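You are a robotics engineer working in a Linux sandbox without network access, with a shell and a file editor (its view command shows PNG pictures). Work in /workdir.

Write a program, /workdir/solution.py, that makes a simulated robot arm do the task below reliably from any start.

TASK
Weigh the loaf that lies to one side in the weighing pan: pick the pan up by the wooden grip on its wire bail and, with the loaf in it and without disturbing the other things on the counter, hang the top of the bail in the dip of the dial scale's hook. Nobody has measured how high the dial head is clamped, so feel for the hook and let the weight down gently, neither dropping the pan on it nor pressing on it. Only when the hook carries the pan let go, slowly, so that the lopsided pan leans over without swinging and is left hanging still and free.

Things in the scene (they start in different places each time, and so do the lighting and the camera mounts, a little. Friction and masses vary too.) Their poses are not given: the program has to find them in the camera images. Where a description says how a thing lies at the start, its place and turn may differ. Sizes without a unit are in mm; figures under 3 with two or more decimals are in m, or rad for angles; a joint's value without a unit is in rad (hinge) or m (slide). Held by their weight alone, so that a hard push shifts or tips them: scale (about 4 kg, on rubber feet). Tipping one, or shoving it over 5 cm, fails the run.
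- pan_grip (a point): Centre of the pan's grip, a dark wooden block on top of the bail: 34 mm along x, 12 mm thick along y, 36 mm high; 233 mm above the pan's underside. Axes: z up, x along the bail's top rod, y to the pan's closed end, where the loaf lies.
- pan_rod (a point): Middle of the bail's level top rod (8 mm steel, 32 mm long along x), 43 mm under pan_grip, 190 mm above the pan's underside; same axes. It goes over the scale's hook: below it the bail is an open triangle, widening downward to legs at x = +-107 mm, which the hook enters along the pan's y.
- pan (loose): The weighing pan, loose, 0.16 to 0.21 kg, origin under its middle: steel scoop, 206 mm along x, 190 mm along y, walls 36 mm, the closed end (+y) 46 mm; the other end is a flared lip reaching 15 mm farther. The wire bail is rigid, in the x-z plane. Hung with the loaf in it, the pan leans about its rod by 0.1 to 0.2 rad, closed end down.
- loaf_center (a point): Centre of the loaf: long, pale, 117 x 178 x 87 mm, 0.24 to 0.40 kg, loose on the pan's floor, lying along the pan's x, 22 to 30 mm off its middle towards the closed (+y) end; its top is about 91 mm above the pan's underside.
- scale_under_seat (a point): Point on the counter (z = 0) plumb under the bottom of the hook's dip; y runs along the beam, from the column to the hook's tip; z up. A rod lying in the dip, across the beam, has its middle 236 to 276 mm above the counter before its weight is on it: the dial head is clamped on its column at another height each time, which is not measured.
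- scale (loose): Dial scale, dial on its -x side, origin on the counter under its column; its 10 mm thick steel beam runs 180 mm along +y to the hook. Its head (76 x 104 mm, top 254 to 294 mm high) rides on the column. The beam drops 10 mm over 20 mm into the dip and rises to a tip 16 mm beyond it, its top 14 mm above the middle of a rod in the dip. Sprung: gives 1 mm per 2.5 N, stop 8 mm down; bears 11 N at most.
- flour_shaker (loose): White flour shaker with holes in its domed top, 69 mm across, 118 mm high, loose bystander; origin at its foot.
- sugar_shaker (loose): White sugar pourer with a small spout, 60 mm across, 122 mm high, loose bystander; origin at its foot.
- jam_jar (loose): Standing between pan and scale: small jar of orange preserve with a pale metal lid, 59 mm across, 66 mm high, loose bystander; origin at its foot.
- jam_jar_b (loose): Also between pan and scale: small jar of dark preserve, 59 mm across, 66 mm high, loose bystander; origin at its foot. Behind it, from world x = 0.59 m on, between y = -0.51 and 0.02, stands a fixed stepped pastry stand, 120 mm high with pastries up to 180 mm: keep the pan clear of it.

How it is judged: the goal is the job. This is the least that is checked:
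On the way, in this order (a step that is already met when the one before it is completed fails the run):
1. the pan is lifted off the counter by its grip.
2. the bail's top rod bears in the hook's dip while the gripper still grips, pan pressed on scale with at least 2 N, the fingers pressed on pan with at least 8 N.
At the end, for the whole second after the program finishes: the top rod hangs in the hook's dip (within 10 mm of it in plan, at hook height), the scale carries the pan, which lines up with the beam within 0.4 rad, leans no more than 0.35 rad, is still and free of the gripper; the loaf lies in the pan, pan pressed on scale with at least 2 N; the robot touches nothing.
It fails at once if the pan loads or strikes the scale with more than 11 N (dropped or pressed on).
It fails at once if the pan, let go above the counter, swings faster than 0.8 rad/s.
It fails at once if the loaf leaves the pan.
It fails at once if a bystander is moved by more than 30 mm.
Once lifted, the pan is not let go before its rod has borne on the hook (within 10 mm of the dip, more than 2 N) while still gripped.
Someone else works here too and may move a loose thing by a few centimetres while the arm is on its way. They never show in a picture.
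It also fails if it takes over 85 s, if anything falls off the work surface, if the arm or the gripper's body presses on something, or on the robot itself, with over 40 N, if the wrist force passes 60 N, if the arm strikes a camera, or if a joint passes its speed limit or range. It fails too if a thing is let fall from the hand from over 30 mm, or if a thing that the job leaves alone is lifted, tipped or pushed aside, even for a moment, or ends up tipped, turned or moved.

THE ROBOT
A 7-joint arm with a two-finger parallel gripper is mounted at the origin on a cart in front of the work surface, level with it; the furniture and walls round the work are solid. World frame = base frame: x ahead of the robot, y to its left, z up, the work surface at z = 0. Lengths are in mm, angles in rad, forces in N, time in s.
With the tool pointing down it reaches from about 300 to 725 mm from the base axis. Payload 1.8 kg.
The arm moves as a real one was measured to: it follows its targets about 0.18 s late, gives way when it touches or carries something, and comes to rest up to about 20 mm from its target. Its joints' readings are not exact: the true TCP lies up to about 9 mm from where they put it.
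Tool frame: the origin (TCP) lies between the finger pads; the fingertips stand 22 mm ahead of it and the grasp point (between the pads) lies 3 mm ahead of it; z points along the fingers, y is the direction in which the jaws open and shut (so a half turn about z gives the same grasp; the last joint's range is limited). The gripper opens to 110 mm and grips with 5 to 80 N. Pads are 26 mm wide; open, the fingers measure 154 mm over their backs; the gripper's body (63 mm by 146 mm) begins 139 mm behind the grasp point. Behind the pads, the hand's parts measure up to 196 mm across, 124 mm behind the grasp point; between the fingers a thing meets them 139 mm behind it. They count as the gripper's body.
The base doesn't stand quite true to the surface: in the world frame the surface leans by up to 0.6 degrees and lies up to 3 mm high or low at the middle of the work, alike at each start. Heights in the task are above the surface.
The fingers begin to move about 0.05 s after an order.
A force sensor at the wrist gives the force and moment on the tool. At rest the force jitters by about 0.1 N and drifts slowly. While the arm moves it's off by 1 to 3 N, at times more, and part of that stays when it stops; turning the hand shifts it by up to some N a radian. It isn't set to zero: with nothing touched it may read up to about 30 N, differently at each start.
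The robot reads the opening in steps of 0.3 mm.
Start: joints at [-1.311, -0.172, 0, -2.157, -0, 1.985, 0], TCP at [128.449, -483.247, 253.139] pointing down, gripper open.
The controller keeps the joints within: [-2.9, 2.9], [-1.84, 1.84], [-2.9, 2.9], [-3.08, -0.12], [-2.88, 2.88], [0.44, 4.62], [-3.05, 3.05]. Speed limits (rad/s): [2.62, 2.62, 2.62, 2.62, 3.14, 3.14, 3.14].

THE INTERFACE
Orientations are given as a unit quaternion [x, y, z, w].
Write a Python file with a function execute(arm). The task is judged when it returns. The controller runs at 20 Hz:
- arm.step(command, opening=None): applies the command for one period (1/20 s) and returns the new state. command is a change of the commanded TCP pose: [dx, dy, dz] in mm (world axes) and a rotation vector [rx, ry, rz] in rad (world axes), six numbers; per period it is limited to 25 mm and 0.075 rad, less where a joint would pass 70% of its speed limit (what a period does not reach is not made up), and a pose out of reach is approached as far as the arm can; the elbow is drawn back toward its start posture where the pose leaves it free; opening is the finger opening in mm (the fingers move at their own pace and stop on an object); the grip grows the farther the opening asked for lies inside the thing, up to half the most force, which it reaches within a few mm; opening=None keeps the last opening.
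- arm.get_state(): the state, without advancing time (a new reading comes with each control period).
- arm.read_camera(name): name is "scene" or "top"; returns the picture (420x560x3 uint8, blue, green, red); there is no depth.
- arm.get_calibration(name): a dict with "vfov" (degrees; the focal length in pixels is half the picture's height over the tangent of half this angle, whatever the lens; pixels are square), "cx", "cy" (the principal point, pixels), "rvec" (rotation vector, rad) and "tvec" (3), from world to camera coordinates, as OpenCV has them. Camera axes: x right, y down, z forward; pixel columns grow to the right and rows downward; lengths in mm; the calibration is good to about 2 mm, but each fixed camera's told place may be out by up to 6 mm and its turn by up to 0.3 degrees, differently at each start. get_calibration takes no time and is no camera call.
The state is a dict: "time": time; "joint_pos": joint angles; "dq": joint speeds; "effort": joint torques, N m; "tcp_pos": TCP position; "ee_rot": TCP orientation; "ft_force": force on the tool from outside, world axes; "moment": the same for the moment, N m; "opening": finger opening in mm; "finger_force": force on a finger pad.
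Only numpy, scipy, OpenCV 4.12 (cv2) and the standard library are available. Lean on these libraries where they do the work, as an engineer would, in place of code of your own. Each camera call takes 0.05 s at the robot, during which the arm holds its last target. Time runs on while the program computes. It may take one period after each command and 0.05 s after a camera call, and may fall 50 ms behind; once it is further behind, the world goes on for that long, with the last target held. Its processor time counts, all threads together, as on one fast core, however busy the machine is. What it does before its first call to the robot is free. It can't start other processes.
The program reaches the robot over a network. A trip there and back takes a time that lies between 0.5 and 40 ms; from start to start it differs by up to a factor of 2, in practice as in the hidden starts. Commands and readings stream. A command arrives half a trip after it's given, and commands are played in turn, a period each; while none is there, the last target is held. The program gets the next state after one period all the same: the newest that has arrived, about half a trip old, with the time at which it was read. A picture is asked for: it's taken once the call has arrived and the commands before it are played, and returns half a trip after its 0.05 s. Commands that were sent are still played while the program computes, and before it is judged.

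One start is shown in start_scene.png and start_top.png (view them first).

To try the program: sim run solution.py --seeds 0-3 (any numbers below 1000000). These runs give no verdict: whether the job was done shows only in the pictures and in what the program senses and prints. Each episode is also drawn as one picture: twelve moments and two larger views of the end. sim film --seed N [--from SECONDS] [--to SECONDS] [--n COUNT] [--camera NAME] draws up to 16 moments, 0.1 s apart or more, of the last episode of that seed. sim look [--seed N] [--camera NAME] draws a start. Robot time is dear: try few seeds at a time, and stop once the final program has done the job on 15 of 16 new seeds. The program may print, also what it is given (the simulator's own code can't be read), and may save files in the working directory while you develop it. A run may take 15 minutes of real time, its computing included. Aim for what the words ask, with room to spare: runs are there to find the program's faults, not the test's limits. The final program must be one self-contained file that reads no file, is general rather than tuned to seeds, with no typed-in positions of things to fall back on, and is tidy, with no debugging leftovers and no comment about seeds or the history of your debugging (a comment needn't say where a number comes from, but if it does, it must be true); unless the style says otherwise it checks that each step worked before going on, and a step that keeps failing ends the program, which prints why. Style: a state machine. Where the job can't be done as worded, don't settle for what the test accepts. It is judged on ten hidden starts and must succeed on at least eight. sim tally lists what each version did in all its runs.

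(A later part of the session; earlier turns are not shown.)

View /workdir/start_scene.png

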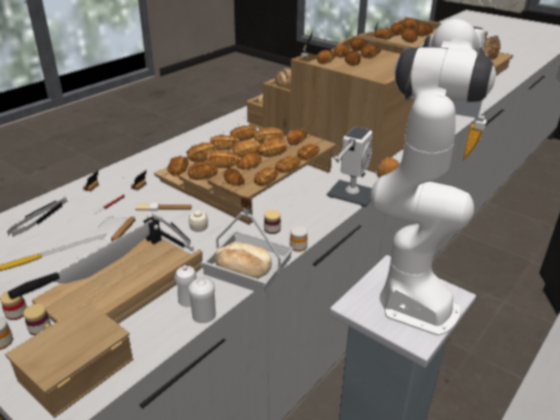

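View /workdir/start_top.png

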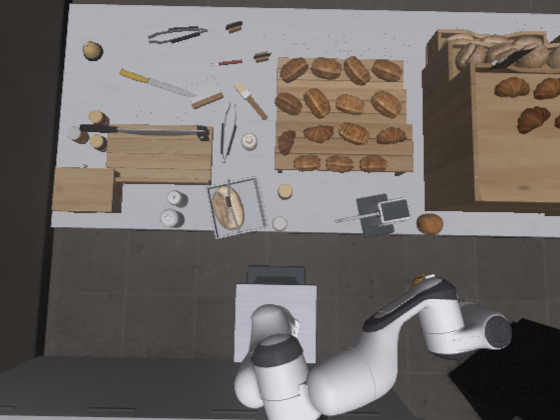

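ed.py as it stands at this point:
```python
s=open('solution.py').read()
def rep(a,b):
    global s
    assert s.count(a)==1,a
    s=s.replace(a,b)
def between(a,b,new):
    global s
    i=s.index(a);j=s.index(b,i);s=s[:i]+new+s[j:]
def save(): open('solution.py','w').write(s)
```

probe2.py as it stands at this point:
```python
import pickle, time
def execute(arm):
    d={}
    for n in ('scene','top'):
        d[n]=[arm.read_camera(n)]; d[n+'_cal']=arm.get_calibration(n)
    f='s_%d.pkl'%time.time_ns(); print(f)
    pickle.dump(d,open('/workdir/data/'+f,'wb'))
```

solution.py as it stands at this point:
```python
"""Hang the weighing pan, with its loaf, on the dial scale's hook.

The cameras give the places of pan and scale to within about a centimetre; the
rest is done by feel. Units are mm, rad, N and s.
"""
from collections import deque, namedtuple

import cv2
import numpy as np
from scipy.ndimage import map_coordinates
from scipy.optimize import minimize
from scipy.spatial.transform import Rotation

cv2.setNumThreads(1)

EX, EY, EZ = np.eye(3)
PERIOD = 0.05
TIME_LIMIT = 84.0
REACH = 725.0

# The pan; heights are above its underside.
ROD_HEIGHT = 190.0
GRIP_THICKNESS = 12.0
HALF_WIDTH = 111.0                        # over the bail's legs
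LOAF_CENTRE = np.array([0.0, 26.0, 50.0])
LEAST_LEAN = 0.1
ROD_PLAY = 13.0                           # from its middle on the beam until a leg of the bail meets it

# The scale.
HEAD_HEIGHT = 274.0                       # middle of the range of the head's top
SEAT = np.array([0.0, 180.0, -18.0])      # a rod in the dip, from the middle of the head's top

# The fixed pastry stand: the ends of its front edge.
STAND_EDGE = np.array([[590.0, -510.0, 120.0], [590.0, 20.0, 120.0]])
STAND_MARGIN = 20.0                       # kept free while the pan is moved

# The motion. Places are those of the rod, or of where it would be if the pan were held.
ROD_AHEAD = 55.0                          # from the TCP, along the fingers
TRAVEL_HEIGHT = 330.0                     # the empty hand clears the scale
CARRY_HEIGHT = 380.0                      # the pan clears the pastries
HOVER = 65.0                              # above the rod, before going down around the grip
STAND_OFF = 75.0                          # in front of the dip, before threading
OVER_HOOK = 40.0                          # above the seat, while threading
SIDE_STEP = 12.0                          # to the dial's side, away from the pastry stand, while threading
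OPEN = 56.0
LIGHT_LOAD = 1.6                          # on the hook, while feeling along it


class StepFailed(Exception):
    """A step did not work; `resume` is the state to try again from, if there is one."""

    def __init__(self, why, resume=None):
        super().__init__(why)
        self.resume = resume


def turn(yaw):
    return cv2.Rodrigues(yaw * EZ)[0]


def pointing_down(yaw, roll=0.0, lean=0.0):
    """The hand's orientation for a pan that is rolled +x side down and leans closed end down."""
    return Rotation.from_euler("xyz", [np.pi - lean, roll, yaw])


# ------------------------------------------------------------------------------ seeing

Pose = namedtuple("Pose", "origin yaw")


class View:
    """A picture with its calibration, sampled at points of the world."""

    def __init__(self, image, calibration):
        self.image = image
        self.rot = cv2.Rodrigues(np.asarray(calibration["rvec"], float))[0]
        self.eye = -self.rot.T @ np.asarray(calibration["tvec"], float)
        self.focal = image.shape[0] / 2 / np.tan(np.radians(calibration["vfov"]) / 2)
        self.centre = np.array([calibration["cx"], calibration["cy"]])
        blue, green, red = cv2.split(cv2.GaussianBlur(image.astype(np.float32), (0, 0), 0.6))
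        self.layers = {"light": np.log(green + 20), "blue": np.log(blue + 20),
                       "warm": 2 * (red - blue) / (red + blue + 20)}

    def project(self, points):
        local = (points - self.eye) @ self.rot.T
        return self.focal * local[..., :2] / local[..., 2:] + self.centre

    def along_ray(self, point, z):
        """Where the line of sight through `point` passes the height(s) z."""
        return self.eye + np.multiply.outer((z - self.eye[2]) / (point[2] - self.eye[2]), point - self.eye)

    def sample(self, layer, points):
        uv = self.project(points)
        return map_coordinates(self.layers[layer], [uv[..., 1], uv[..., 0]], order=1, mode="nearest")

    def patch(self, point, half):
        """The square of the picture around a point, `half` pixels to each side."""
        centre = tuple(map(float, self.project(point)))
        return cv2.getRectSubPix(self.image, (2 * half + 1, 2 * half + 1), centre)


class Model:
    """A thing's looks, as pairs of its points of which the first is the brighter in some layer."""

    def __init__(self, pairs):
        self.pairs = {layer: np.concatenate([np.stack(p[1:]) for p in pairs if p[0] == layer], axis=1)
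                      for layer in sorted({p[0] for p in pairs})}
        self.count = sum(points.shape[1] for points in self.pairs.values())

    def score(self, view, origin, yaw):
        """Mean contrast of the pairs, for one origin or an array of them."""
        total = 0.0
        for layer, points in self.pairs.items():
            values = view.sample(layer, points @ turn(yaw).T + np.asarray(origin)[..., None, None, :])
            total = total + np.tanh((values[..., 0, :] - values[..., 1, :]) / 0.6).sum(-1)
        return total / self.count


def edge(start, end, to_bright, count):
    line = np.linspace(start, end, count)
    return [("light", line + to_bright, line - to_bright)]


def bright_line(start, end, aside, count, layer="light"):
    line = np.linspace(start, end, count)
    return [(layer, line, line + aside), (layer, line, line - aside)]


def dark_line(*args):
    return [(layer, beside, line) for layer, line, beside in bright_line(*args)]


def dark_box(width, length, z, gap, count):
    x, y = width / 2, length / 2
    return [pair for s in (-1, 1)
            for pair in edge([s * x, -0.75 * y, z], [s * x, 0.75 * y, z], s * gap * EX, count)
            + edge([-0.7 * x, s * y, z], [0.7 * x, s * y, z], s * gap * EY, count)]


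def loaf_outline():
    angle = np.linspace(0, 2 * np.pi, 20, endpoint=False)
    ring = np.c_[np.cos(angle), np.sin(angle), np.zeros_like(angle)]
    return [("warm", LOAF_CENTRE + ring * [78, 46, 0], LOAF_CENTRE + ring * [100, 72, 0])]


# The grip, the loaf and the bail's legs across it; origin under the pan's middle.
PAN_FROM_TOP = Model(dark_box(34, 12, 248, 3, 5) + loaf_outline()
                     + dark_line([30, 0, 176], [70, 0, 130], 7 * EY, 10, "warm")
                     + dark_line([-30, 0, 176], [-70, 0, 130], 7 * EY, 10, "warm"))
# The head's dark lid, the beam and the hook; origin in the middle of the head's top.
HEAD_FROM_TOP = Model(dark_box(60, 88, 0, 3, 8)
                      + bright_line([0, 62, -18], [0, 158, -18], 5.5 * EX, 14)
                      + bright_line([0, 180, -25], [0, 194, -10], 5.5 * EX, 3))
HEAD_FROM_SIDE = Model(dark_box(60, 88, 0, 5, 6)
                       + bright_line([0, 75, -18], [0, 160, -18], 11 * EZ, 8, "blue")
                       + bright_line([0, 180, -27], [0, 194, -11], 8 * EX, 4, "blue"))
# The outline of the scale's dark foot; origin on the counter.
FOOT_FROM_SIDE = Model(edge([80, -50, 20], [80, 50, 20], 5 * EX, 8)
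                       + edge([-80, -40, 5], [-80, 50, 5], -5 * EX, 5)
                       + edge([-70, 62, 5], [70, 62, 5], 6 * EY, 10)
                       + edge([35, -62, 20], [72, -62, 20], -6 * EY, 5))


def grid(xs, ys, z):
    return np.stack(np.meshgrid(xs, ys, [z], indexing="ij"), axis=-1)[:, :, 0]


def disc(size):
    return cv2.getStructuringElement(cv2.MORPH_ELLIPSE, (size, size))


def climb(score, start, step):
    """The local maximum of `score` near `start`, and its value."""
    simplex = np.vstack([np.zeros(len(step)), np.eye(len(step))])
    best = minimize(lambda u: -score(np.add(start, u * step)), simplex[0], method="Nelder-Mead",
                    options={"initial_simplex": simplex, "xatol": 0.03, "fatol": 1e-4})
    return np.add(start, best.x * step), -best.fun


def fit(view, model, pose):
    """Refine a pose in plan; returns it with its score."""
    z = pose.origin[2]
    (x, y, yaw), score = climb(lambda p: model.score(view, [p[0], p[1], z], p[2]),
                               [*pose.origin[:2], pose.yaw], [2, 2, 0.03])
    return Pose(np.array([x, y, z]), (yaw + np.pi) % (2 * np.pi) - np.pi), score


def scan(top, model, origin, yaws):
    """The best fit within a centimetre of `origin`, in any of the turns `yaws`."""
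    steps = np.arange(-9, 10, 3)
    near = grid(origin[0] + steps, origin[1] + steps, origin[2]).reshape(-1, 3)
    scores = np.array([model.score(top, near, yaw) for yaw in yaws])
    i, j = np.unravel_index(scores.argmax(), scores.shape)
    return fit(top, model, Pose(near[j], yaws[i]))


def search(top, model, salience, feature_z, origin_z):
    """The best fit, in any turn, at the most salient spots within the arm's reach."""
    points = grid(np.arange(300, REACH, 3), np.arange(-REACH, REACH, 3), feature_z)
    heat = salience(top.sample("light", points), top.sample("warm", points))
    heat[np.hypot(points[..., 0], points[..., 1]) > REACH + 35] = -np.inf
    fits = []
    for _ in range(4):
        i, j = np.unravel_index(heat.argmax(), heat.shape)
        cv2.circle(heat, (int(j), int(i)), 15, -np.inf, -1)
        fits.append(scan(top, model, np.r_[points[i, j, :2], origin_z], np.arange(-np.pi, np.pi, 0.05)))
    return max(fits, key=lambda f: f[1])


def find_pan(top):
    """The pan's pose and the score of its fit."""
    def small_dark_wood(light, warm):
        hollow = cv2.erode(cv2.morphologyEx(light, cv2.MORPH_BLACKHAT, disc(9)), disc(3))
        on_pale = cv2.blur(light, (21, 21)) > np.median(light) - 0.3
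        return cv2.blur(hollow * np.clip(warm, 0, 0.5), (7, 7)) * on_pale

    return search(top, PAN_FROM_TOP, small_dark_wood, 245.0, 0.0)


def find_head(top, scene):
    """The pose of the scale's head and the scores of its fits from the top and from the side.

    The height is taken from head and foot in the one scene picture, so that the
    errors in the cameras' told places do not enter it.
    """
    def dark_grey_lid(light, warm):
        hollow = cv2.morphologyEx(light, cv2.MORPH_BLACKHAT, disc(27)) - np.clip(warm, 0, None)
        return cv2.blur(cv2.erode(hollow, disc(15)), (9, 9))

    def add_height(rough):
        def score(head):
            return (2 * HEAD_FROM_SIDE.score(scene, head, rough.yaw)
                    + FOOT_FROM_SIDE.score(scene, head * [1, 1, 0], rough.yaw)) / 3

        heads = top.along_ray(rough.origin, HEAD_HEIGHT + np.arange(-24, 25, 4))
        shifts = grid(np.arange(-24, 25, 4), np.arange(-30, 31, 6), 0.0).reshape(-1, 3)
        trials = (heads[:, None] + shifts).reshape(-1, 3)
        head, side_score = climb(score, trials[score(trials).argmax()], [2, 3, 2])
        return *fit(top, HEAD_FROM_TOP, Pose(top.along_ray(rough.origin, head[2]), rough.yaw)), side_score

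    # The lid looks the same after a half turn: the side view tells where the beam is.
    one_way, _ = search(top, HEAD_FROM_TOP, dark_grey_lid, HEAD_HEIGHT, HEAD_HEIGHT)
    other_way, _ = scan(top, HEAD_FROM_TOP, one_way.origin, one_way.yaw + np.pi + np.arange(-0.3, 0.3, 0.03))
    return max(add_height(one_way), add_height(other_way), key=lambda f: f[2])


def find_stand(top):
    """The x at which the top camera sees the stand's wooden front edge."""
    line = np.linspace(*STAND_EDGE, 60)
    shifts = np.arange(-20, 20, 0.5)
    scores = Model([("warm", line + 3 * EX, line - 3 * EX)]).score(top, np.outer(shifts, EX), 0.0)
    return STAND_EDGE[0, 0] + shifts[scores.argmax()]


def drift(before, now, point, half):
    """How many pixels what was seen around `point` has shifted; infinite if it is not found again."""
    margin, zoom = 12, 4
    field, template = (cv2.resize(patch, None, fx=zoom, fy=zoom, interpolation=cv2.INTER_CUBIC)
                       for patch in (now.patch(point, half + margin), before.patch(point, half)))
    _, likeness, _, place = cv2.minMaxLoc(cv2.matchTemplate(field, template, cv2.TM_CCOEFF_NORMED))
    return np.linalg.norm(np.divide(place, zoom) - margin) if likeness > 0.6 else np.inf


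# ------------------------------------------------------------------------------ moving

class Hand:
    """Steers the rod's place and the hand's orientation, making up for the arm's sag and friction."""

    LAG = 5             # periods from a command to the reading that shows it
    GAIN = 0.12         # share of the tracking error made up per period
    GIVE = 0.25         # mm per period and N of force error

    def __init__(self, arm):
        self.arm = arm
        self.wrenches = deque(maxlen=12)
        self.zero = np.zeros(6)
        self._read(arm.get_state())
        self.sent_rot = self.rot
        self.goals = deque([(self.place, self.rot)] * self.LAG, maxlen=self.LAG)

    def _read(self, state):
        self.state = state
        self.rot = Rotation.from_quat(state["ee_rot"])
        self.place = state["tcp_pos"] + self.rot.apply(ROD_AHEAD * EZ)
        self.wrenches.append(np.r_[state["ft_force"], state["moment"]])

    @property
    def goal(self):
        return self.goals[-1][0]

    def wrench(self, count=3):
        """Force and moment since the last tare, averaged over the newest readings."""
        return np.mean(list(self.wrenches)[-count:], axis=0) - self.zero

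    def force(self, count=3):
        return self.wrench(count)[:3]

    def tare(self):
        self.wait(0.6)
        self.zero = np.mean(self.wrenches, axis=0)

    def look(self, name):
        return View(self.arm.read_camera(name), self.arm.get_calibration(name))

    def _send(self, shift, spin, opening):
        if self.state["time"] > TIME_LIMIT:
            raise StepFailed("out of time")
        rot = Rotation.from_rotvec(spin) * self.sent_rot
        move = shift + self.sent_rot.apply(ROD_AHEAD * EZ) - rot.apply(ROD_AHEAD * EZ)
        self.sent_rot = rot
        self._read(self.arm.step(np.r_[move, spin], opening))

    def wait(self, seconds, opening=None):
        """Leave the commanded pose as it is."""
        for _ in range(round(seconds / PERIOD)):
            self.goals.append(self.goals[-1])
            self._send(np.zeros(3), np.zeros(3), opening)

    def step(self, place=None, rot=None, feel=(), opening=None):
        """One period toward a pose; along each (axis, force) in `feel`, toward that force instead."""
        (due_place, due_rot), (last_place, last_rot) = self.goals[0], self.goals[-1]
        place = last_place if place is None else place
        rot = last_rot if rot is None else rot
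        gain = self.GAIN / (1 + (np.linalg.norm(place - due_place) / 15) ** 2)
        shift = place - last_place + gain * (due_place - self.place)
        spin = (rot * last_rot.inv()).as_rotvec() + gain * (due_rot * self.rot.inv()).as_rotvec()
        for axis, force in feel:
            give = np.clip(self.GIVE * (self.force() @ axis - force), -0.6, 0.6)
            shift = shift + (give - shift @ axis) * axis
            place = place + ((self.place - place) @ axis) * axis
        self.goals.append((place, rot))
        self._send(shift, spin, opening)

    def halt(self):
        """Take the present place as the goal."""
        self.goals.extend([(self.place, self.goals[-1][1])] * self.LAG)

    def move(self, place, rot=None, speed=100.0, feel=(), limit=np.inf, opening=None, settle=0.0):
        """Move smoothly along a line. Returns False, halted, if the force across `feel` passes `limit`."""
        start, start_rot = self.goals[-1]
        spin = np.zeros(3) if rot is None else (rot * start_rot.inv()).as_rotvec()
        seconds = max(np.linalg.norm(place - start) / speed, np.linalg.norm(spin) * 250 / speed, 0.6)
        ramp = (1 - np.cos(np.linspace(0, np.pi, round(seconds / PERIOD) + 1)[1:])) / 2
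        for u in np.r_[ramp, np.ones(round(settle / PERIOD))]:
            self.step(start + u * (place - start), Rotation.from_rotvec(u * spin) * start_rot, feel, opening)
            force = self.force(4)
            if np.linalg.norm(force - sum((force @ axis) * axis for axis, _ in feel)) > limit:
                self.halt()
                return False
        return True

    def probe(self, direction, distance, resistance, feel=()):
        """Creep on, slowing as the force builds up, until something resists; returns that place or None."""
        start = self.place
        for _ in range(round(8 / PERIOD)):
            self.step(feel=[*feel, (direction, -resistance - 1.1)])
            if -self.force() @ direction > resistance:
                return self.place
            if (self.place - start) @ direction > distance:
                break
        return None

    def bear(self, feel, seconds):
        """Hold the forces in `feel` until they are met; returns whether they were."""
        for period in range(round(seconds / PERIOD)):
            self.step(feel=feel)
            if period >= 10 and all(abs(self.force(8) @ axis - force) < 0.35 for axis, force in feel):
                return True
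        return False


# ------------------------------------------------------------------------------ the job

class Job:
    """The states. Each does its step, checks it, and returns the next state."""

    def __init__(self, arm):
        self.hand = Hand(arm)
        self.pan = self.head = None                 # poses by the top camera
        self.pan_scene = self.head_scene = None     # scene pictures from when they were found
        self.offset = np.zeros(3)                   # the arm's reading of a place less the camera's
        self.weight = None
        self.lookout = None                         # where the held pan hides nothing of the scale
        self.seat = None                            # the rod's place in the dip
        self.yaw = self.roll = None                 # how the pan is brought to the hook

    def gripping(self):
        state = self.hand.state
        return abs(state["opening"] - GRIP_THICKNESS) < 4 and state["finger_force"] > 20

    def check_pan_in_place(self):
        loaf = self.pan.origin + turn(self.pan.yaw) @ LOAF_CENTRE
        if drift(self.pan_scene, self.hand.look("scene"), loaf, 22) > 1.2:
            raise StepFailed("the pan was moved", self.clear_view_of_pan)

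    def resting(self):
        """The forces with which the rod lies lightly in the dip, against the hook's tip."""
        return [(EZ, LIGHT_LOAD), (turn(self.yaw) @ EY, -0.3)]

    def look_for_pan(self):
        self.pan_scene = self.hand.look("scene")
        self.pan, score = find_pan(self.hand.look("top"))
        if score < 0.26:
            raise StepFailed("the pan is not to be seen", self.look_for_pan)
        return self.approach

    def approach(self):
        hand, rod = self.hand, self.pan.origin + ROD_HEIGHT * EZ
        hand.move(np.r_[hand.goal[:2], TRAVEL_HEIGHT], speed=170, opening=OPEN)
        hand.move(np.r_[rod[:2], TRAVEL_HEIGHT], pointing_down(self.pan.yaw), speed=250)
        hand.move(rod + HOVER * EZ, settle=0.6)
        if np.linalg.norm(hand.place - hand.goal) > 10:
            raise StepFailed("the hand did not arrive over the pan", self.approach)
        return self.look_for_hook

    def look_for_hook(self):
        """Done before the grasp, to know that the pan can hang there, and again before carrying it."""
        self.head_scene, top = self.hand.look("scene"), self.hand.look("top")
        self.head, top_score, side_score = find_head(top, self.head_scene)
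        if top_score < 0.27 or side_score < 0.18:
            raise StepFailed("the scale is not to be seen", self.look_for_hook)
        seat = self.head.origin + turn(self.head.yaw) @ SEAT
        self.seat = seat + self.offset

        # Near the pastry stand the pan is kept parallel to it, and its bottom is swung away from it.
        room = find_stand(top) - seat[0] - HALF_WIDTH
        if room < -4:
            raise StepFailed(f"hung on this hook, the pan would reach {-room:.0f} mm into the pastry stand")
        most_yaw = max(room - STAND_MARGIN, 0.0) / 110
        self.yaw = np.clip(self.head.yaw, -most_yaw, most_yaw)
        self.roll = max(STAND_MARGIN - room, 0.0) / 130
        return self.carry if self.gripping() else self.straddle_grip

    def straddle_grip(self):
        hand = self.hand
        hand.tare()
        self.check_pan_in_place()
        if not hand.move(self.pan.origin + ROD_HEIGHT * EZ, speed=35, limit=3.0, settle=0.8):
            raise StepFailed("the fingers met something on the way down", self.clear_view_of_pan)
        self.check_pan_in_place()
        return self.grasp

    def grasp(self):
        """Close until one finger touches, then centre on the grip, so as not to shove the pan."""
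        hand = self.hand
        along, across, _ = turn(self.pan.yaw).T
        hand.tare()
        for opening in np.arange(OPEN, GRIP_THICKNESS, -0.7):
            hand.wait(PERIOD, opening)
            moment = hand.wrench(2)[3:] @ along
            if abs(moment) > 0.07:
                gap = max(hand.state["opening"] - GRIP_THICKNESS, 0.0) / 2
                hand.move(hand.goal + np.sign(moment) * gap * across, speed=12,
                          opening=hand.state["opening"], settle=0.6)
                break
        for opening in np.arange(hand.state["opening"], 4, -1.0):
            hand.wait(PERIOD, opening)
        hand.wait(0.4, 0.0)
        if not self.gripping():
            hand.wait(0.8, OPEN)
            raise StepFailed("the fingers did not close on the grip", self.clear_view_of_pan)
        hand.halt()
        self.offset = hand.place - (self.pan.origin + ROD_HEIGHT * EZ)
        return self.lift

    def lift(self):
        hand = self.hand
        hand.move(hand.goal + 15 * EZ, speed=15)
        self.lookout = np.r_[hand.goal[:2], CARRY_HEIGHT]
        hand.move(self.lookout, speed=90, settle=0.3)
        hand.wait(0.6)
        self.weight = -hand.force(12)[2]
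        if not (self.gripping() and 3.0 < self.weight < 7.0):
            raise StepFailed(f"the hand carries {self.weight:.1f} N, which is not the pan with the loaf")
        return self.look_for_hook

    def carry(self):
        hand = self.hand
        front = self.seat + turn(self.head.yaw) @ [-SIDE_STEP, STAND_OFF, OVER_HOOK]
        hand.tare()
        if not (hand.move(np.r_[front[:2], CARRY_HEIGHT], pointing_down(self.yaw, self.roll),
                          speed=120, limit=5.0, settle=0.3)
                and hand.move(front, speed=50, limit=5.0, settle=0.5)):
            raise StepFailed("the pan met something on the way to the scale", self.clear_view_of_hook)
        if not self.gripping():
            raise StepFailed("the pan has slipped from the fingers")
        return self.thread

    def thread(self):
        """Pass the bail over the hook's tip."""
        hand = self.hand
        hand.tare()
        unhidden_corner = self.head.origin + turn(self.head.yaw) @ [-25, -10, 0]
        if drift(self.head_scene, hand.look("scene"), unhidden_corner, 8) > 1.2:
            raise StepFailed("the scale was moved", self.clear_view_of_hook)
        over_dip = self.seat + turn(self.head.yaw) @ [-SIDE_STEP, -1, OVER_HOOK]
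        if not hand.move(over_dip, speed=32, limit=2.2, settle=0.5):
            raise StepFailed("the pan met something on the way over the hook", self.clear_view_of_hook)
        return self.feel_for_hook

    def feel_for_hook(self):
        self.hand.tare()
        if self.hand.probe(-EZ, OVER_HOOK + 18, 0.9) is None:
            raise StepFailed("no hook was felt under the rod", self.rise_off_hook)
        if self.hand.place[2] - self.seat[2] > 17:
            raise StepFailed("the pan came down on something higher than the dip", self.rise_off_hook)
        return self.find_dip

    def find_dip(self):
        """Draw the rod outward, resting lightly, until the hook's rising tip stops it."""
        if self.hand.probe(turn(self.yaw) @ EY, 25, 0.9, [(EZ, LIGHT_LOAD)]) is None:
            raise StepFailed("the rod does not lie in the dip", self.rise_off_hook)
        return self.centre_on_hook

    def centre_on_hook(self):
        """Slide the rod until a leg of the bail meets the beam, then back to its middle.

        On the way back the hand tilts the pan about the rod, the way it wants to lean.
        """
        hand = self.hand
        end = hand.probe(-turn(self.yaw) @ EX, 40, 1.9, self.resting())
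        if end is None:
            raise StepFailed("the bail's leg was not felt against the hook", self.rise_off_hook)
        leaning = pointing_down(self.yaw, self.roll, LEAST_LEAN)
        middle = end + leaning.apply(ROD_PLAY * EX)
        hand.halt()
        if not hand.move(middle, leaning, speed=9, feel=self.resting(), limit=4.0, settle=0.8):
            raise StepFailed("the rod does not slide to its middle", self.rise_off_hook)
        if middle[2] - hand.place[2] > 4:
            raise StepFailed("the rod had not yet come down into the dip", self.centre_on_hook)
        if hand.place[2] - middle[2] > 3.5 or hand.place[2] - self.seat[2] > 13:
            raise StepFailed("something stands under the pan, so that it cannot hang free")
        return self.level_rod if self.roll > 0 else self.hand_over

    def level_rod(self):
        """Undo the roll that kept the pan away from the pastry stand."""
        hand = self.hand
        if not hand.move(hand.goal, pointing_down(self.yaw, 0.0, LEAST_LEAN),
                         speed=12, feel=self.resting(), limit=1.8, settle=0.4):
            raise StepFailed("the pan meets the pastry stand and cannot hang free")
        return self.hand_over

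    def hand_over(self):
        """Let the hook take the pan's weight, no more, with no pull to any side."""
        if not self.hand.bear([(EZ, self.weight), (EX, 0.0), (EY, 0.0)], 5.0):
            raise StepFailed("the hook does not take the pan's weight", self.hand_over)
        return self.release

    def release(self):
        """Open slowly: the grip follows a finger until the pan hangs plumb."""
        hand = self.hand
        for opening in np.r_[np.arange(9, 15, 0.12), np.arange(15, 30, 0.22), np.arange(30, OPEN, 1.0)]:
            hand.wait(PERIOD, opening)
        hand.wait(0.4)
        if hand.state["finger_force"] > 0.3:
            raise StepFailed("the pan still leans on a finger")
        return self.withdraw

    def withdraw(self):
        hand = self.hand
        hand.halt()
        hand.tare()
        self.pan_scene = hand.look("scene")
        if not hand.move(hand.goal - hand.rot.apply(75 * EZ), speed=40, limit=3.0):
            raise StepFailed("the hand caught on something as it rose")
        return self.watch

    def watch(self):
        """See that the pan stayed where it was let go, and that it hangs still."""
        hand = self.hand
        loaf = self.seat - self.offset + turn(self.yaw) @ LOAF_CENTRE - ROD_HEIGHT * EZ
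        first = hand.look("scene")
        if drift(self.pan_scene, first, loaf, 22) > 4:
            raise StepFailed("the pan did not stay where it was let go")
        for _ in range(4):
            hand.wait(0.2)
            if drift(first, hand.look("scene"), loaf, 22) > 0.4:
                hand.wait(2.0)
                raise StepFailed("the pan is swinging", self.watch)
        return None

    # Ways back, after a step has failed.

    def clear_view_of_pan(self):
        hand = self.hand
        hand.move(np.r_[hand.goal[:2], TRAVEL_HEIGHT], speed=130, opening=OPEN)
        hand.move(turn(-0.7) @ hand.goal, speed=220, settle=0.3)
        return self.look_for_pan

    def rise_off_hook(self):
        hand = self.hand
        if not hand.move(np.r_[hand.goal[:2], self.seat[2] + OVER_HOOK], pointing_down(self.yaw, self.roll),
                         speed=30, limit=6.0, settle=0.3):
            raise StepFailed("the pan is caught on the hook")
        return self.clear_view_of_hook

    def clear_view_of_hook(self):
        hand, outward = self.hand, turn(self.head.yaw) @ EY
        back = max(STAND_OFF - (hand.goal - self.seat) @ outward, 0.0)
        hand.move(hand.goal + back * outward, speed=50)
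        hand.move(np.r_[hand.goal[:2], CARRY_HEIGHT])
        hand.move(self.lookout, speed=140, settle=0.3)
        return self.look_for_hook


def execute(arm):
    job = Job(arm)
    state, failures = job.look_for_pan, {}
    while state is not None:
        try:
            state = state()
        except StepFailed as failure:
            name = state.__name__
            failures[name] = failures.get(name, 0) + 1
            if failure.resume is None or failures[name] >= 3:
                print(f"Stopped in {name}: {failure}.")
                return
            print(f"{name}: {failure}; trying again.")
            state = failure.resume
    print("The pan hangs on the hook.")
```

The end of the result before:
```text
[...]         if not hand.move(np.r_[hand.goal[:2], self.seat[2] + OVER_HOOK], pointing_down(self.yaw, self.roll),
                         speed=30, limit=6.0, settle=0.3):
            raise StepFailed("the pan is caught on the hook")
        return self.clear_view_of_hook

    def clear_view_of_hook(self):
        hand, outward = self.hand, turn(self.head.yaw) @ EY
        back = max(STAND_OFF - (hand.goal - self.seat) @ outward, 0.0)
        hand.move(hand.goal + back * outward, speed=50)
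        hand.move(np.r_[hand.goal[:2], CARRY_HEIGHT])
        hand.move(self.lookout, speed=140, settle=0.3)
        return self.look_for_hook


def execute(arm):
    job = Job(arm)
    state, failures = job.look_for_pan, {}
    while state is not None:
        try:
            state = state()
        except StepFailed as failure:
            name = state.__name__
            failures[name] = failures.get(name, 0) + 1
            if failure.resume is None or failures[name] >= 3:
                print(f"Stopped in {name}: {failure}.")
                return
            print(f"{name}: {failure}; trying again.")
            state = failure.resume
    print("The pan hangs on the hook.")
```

```bash
cd /workdir; python3 - <<'E'
import ed
from ed import rep,between
rep('OVER_HOOK + 18, 0.9)','OVER_HOOK + 18, 1.1)')
rep('# to the dial\'s side, away from the pastry stand, while threading','# to the dial\'s side: by its readings the arm ends too near the stand')
rep('''        most_yaw = max(room - STAND_MARGIN, 0.0) / 110
''','''        most_yaw = max(room - STAND_MARGIN, 0.0) / LIP_REACH
''')
rep('room, 0.0) / 130','room, 0.0) / BAIL_DEPTH')
rep('''LOAF_CENTRE = np''','''BAIL_DEPTH = 130.0                        # from the rod down to where the legs pass the pastry stand
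LIP_REACH = 110.0                         # from the bail to the end of the lip
LOAF_CENTRE = np''')
rep('''REACH = 725.0
''','''REACH = 725.0
ATTEMPTS = 3
''')
rep('failures[name] >= 3','failures[name] >= ATTEMPTS')
ed.save()
E
sim run solution.py --seeds 300-307 > f1.log; grep -v -e printed f1.log
```

```text
seed 300: ran (2.58 s, 0.73 s of it while the program computed)
  peaks (forces smoothed over 0.04 s; joint_speed as a share of its limit): {'wrist_N': 0.06, 'joint_speed': 0.0}
    look_for_pan: the pan is not to be seen; trying again.
    look_for_pan: the pan is not to be seen; trying again.
    Stopped in look_for_pan: the pan is not to be seen.
seed 301: ran (54.59 s, 0.74 s of it while the program computed)
  peaks (forces smoothed over 0.04 s; joint_speed as a share of its limit): {'wrist_N': 5.75, 'joint_speed': 0.25}
    The pan hangs on the hook.
seed 302: ran (52.41 s, 0.71 s of it while the program computed)
  peaks (forces smoothed over 0.04 s; joint_speed as a share of its limit): {'wrist_N': 5.88, 'joint_speed': 0.26}
    The pan hangs on the hook.
seed 303: ran (53.52 s, 0.77 s of it while the program computed)
  peaks (forces smoothed over 0.04 s; joint_speed as a share of its limit): {'wrist_N': 5.56, 'joint_speed': 0.25}
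    The pan hangs on the hook.
seed 304: ran (54.23 s, 0.87 s of it while the program computed)
  peaks (forces smoothed over 0.04 s; joint_speed as a share of its limit): {'wrist_N': 5.13, 'joint_speed': 0.25}
    The pan hangs on the hook.
seed 305: ran (56.18 s, 0.85 s of it while the program computed)
  peaks (forces smoothed over 0.04 s; joint_speed as a share of its limit): {'wrist_N': 5.11, 'joint_speed': 0.26}
    The pan hangs on the hook.
seed 306: ran (53.21 s, 1.01 s of it while the program computed)
  peaks (forces smoothed over 0.04 s; joint_speed as a share of its limit): {'wrist_N': 5.15, 'joint_speed': 0.25}
    The pan hangs on the hook.
seed 307: ran (53.29 s, 0.74 s of it while the program computed)
  peaks (forces smoothed over 0.04 s; joint_speed as a share of its limit): {'wrist_N': 5.29, 'joint_speed': 0.25}
    The pan hangs on the hook.
seed 301 drawn, picture: /workdir/pics/film_116_301.png
seed 302 drawn, picture: /workdir/pics/film_116_302.png
seed 303 drawn, picture: /workdir/pics/film_116_303.png
seed 304 drawn, picture: /workdir/pics/film_116_304.png
seed 305 drawn, picture: /workdir/pics/film_116_305.png
seed 306 drawn, picture: /workdir/pics/film_116_306.png
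seed 307 drawn, picture: /workdir/pics/film_116_307.png
8 run
```

```bash
cd /workdir; sim run probe2.py --seeds 300 | tee -a p2.log; cat > pf.py <<'E'
from solution import *
import pickle,glob
np.set_printoptions(suppress=True,linewidth=150,precision=1)
f=sorted(glob.glob('data/s_*.pkl'))[-1];d=pickle.load(open(f,'rb'));T=View(d['top'][0],d['top_cal'])
print(find_pan(T))
P=grid(np.arange(300, REACH, 3), np.arange(-REACH, REACH, 3), 245.);light,warm=T.sample('light',P),T.sample('warm',P)
hollow = cv2.erode(cv2.morphologyEx(light, cv2.MORPH_BLACKHAT, disc(9)), disc(3))
on = cv2.blur(light, (21, 21)) > np.median(light) - 0.3
h=cv2.blur(hollow * np.clip(warm, 0, 0.5), (7, 7))
uv=T.project(P).astype('f4');im=cv2.remap(T.image,uv[...,0],uv[...,1],cv2.INTER_CUBIC)
g=lambda a:cv2.cvtColor((a/a.max()*255).astype('u1'),cv2.COLOR_GRAY2BGR)
cv2.imwrite('pics/t.png',cv2.resize(np.vstack([x[::-1,::-1] for x in(im,g(h),g(h*on))]),None,fx=3.5,fy=3.5,interpolation=cv2.INTER_CUBIC))
E
python3 pf.py
```

View /workdir/pics/t.png

```text
seed 300: ran (1.48 s)
  peaks (forces smoothed over 0.04 s; joint_speed as a share of its limit): {'wrist_N': 0.06, 'joint_speed': 0.0}
  printed:
    s_1799220824430696160.pkl
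1 run
(Pose(origin=array([ 565.1, -316.3,    0. ]), yaw=np.float64(-1.3161380424981535)), np.float64(0.1589282900094986))
```

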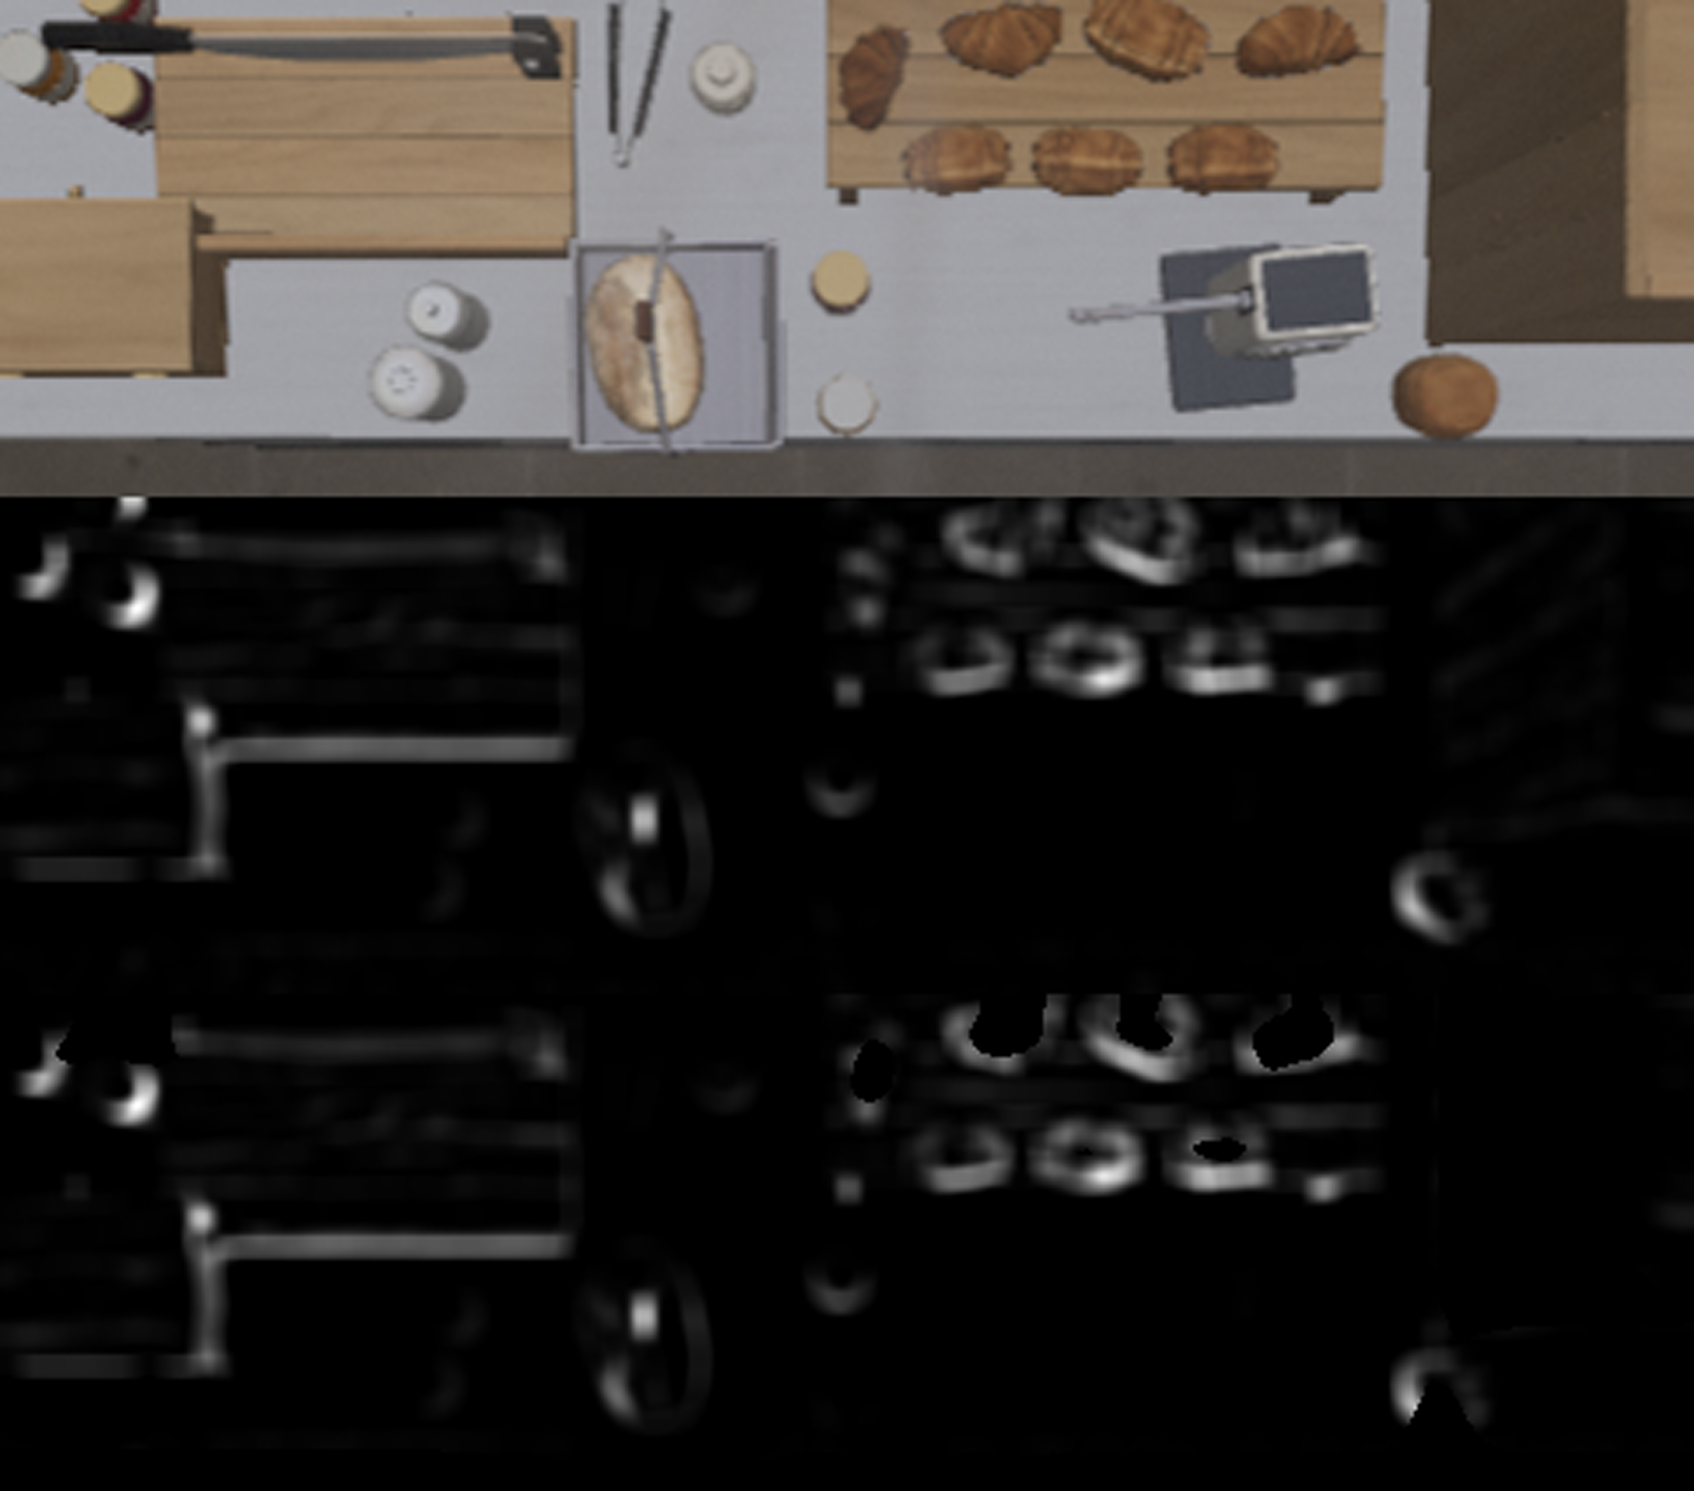

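```bash
cd /workdir; python3 - <<'E'
import ed
from ed import rep,between
between('    def small_dark_wood','def find_head','''    def dark_spot_on_loaf(light, warm):
        hollow = cv2.erode(cv2.morphologyEx(light, cv2.MORPH_BLACKHAT, disc(9)), disc(3))
        crust = np.clip(warm, 0, 0.3)
        loaf = np.clip(cv2.blur(crust, (21, 21)) - cv2.blur(crust, (61, 61)), 0, None)
        pale = np.exp(3 * cv2.blur(light - np.median(light), (21, 21)))
        return cv2.blur(hollow, (5, 5)) * loaf * pale

    return search(top, PAN_FROM_TOP, dark_spot_on_loaf, 245.0, 0.0)


''')
rep('for _ in range(4):\n        i, j','for _ in range(7):\n        i, j')
ed.save()
E
cat > hz.py <<'E'
from solution import *
import solution,pickle,glob,sys
from multiprocessing import Pool
def haze(im,uv,a,s=25):
    y,x=np.mgrid[:420,:560];w=(a*np.exp(-((x-uv[0])**2+(y-uv[1])**2)/2/s/s))[...,None]
    return (im*(1-w)+w*190).astype('u1')
def one(f):
    d=pickle.load(open(f,'rb'));T=View(d['top'][0],d['top_cal']);S=View(d['scene'][0],d['scene_cal'])
    L=[];o=solution.scan
    def sc(*a): r=o(*a);L.append(r);return r
    solution.scan=sc
    p,q=find_pan(T);h,a,b=find_head(T,S);out=[]
    for al in (0,.3,.5):
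        T2=View(haze(haze(T.image,T.project(p.origin+240*EZ),al),T.project(h.origin),al),d['top_cal']);S2=View(haze(S.image,S.project(h.origin),al),d['scene_cal'])
        L.clear();p2,q2=find_pan(T2);far=[np.linalg.norm(r[0].origin-p.origin)>25 for r in L]
        rank=far.index(False) if False in far else 9;dis=max(r[1] for r,x in zip(L,far) if x)
        L.clear();h2,a2,b2=find_head(T2,S2);far=[np.linalg.norm(r[0].origin[:2]-h.origin[:2])>30 for r in L[:7]]
        out.append([np.linalg.norm(p2.origin-p.origin),abs(p2.yaw-p.yaw),q2,rank,dis,np.linalg.norm(h2.origin+turn(h2.yaw)@SEAT-h.origin-turn(h.yaw)@SEAT),a2,b2,far.index(False) if False in far else 9,max(r[1] for r,x in zip(L,far) if x)])
    solution.scan=o
    return out,np.r_[p.origin[:2],p.yaw,h.origin,h.yaw]
if __name__=='__main__':
    R=Pool(4).map(one,sorted(glob.glob('data/s_*.pkl')));A=np.array([r[0] for r in R]);B=np.array([r[1] for r in R])
    np.set_printoptions(suppress=True,precision=2,linewidth=150)
    print('dpan dyaw q rank distr | dseat top side rank distr')
    for k in range(3): print('min',A[:,k].min(0));print('p90',np.percentile(A[:,k],90,axis=0));print('max',A[:,k].max(0))
    print(A[-1,0],B[-1]);print(B.min(0),B.max(0))
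E
python3 hz.py
```

```text
dpan dyaw q rank distr | dseat top side rank distr
min [0.   0.   0.32 0.   0.15 0.   0.17 0.23 0.   0.13]
p90 [0.   0.   0.43 0.   0.22 0.   0.5  0.34 1.   0.34]
max [0.   0.   0.46 0.   0.23 0.   0.52 0.36 5.   0.41]
min [0.   0.   0.22 0.   0.13 0.01 0.24 0.19 0.   0.14]
p90 [0.25 0.   0.3  0.   0.22 0.67 0.38 0.29 2.   0.27]
max [  1.17   0.     0.33   1.     0.22 100.64   0.41   0.3    9.     0.33]
min [0.02 0.   0.16 0.   0.13 0.06 0.16 0.04 0.   0.13]
p90 [251.73   0.48   0.22   2.     0.22   3.18   0.29   0.25   2.     0.23]
max [261.3    2.42   0.24   3.     0.22 283.84   0.32   0.27   9.     0.28]
[0.   0.   0.33 0.   0.16 0.   0.41 0.3  0.   0.22] [ 448.17  172.42    0.01  469.76 -391.63  280.47    0.08]
[ 421.81  127.35   -0.28  381.7  -457.34  241.17    0.03] [ 460.7   230.1     0.3   501.32 -336.94  296.14    0.33]
```

```bash
cd /workdir; cat > hd.py <<'E'
from solution import *
import solution,pickle,glob
from multiprocessing import Pool
np.set_printoptions(suppress=True,precision=2,linewidth=170)
old={f:h for n,f,p,h in pickle.load(open('lay.pkl','rb'))}
def one(f):
    d=pickle.load(open(f,'rb'));T=View(d['top'][0],d['top_cal']);S=View(d['scene'][0],d['scene_cal'])
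    L=[];o=solution.scan
    def sc(*a): r=o(*a);L.append(r);return r
    solution.scan=sc;h,a,b=find_head(T,S);solution.scan=o
    far=[np.linalg.norm(r[0].origin[:2]-old[f][0][:2])>25 for r in L[:7]];dis=max(r[1] for r,x in zip(L,far) if x);tr=max([r[1] for r,x in zip(L,far) if not x]+[0])
    if np.linalg.norm(h.origin-old[f][0])>2 or tr-dis<.08 or far.index(False)>2:
        return '%s old %s %.2f new %s %.2f %.2f %.2f\n   '%(f[-9:],old[f][0],old[f][1],h.origin,h.yaw,a,b)+' '.join(str(np.r_[r[0].origin[:2].round(),r[0].yaw,r[1]]) for r in L)
for r in Pool(4).map(one,list(old)):
    if r: print(r)
E
python3 hd.py
```

```text
78627.pkl old [ 435.09 -398.42  253.27] 0.29 new [ 435.09 -398.42  253.27] 0.29 0.42 0.26
   [ 444.   -305.     -2.88    0.33] [ 433.   -391.      0.29    0.39] [289.   146.    -1.32   0.14] [ 380.   -325.     -2.87    0.25] [480.   110.    -0.09   0.16] [383.   100.     2.99   0.1 ] [438.   331.    -2.54   0.08] [ 426.   -394.      3.14    0.31]
35486.pkl old [ 483.68 -446.73  274.3 ] 0.06 new [ 483.68 -446.73  274.3 ] 0.06 0.37 0.28
   [ 484.   -447.      0.06    0.37] [289.   168.    -1.46   0.11] [290.   142.     1.62   0.1 ] [ 418.   -361.     -3.1     0.29] [ 418.   -375.     -3.09    0.27] [ 489.   -353.      0.07    0.21] [467.   121.     3.04   0.13] [ 484.   -447.     -3.1     0.26]
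05991.pkl old [ 430.64 -431.27  288.89] 0.28 new [ 430.64 -431.27  288.89] 0.28 0.45 0.27
   [ 432.   -437.      0.28    0.46] [ 440.   -336.     -2.88    0.41] [283.   108.    -1.29   0.11] [299.   144.     1.61   0.11] [371.    72.     3.05   0.11] [473.    94.     0.05   0.1 ] [ 371.   -355.     -2.84    0.36] [ 432.   -437.     -2.89    0.34]
85100.pkl old [ 424.49 -443.77  271.97] 0.20 new [ 424.49 -443.77  271.97] 0.20 0.45 0.27
   [ 424.   -443.      0.2     0.45] [ 441.   -344.     -2.96    0.37] [479.   96.    2.8   0.1] [ 464.   -372.      2.04    0.09] [438.   329.    -2.15   0.09] [609.   182.     1.31   0.13] [ 489.   -423.      0.14    0.09] [ 424.   -443.     -3.01    0.35]
08187.pkl old [ 437.83 -418.92  255.32] 0.26 new [ 437.83 -418.92  255.32] 0.26 0.41 0.28
   [ 436.   -412.      0.26    0.4 ] [ 447.   -326.     -2.88    0.32] [ 381.   -345.     -2.86    0.27] [300.   177.    -1.62   0.07] [270.   131.     1.58   0.15] [440.   372.    -2.75   0.1 ] [396.   440.     0.     0.11] [ 436.   -412.     -2.87    0.31]
45398.pkl old [ 434.72 -444.04  277.38] 0.20 new [ 381.7  -357.24  276.99] 0.19 0.17 0.28
   [ 435.   -445.      0.2     0.33] [284.   130.     1.56   0.14] [ 447.   -345.     -2.92    0.25] [ 299.   -426.     -1.41    0.16] [291.   166.    -1.53   0.1 ] [ 382.   -358.     -2.93    0.34] [300.   235.    -1.74   0.15] [ 382.   -358.      0.19    0.17]
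43991.pkl old [ 456.45 -439.01  280.56] 0.09 new [ 456.45 -439.01  280.56] 0.09 0.44 0.30
   [ 457.   -441.      0.09    0.44] [ 414.   -352.     -3.04    0.37] [ 482.   -344.     -3.04    0.26] [299.   211.    -2.93   0.08] [ 401.   -381.     -2.91    0.15] [624.   171.    -1.64   0.12] [445.   360.     1.27   0.07] [ 457.   -441.     -3.04    0.3 ]
41201.pkl old [ 427.72 -436.66  287.69] 0.22 new [ 427.72 -436.66  287.69] 0.22 0.44 0.26
   [ 429.   -442.      0.22    0.45] [ 441.   -340.     -2.92    0.41] [295.   169.    -2.9    0.09] [ 441.   -340.     -2.92    0.41] [ 422.   -393.     -3.09    0.2 ] [401.    82.    -0.55   0.06] [ 373.   -354.     -2.9     0.32] [ 428.   -441.     -3.14    0.34]
50647.pkl old [ 458.63 -448.47  280.78] 0.19 new [ 458.63 -448.47  280.78] 0.19 0.38 0.27
   [ 460.   -451.      0.2     0.39] [ 407.   -365.     -2.92    0.33] [ 474.   -351.     -2.93    0.28] [291.    82.    -1.79   0.07] [ 372.   -422.     -1.43    0.16] [414.    80.     3.13   0.08] [379.   207.    -1.51   0.08] [ 460.   -451.     -2.95    0.29]
39700.pkl old [ 429.02 -410.77  257.28] 0.17 new [ 429.02 -410.77  257.28] 0.17 0.43 0.27
   [ 427.   -405.      0.17    0.41] [ 442.   -303.     -2.96    0.28] [ 379.   -336.     -2.93    0.34] [299.   153.    -1.51   0.1 ] [432.    56.     1.47   0.13] [425.   319.    -2.05   0.09] [611.   165.    -1.63   0.13] [ 422.   -406.      3.11    0.35]
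```

```bash
cd /workdir; python3 - <<'E'
import ed
from ed import rep,between
rep("# The head's dark lid, the beam and the hook; origin in the middle of the head's top.","# The head's dark lid, the beam, the hook and, roughly, the foot below; origin in the middle of the head's top.")
rep('''[0, 194, -10], 5.5 * EX, 3))''','''[0, 194, -10], 5.5 * EX, 3)
                      + edge([45, 62, -254], [68, 62, -254], 20 * EY, 6)
                      + edge([-45, 62, -254], [-68, 62, -254], 20 * EY, 6))''')
rep('key=lambda f: f[2])','key=lambda f: f[1] + f[2])')
rep('score < 0.26:','score < 0.245:')
ed.save()
E
python3 hd.py; python3 hz.py
```

```text
dpan dyaw q rank distr | dseat top side rank distr
min [0.   0.   0.32 0.   0.15 0.   0.35 0.23 0.   0.18]
p90 [0.   0.   0.43 0.   0.22 0.   0.54 0.34 1.   0.31]
max [0.   0.   0.46 0.   0.23 0.   0.57 0.36 2.   0.37]
min [0.   0.   0.22 0.   0.13 0.03 0.25 0.19 0.   0.17]
p90 [0.28 0.   0.3  0.   0.22 0.5  0.43 0.29 2.   0.26]
max [1.17 0.   0.33 1.   0.22 3.   0.46 0.3  3.   0.3 ]
min [0.02 0.   0.16 0.   0.13 0.04 0.19 0.16 0.   0.15]
p90 [251.73   0.48   0.22   2.     0.22   1.4    0.35   0.25   2.     0.22]
max [261.3    2.42   0.24   3.     0.22 738.08   0.38   0.27   6.     0.33]
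[0.   0.   0.33 0.   0.16 0.   0.47 0.3  0.   0.21] [ 448.17  172.42    0.01  469.74 -391.6   280.5     0.08]
[ 421.81  127.35   -0.28  400.84 -457.33  240.36    0.03] [ 460.7   230.1     0.3   501.3  -336.92  296.12    0.33]
```

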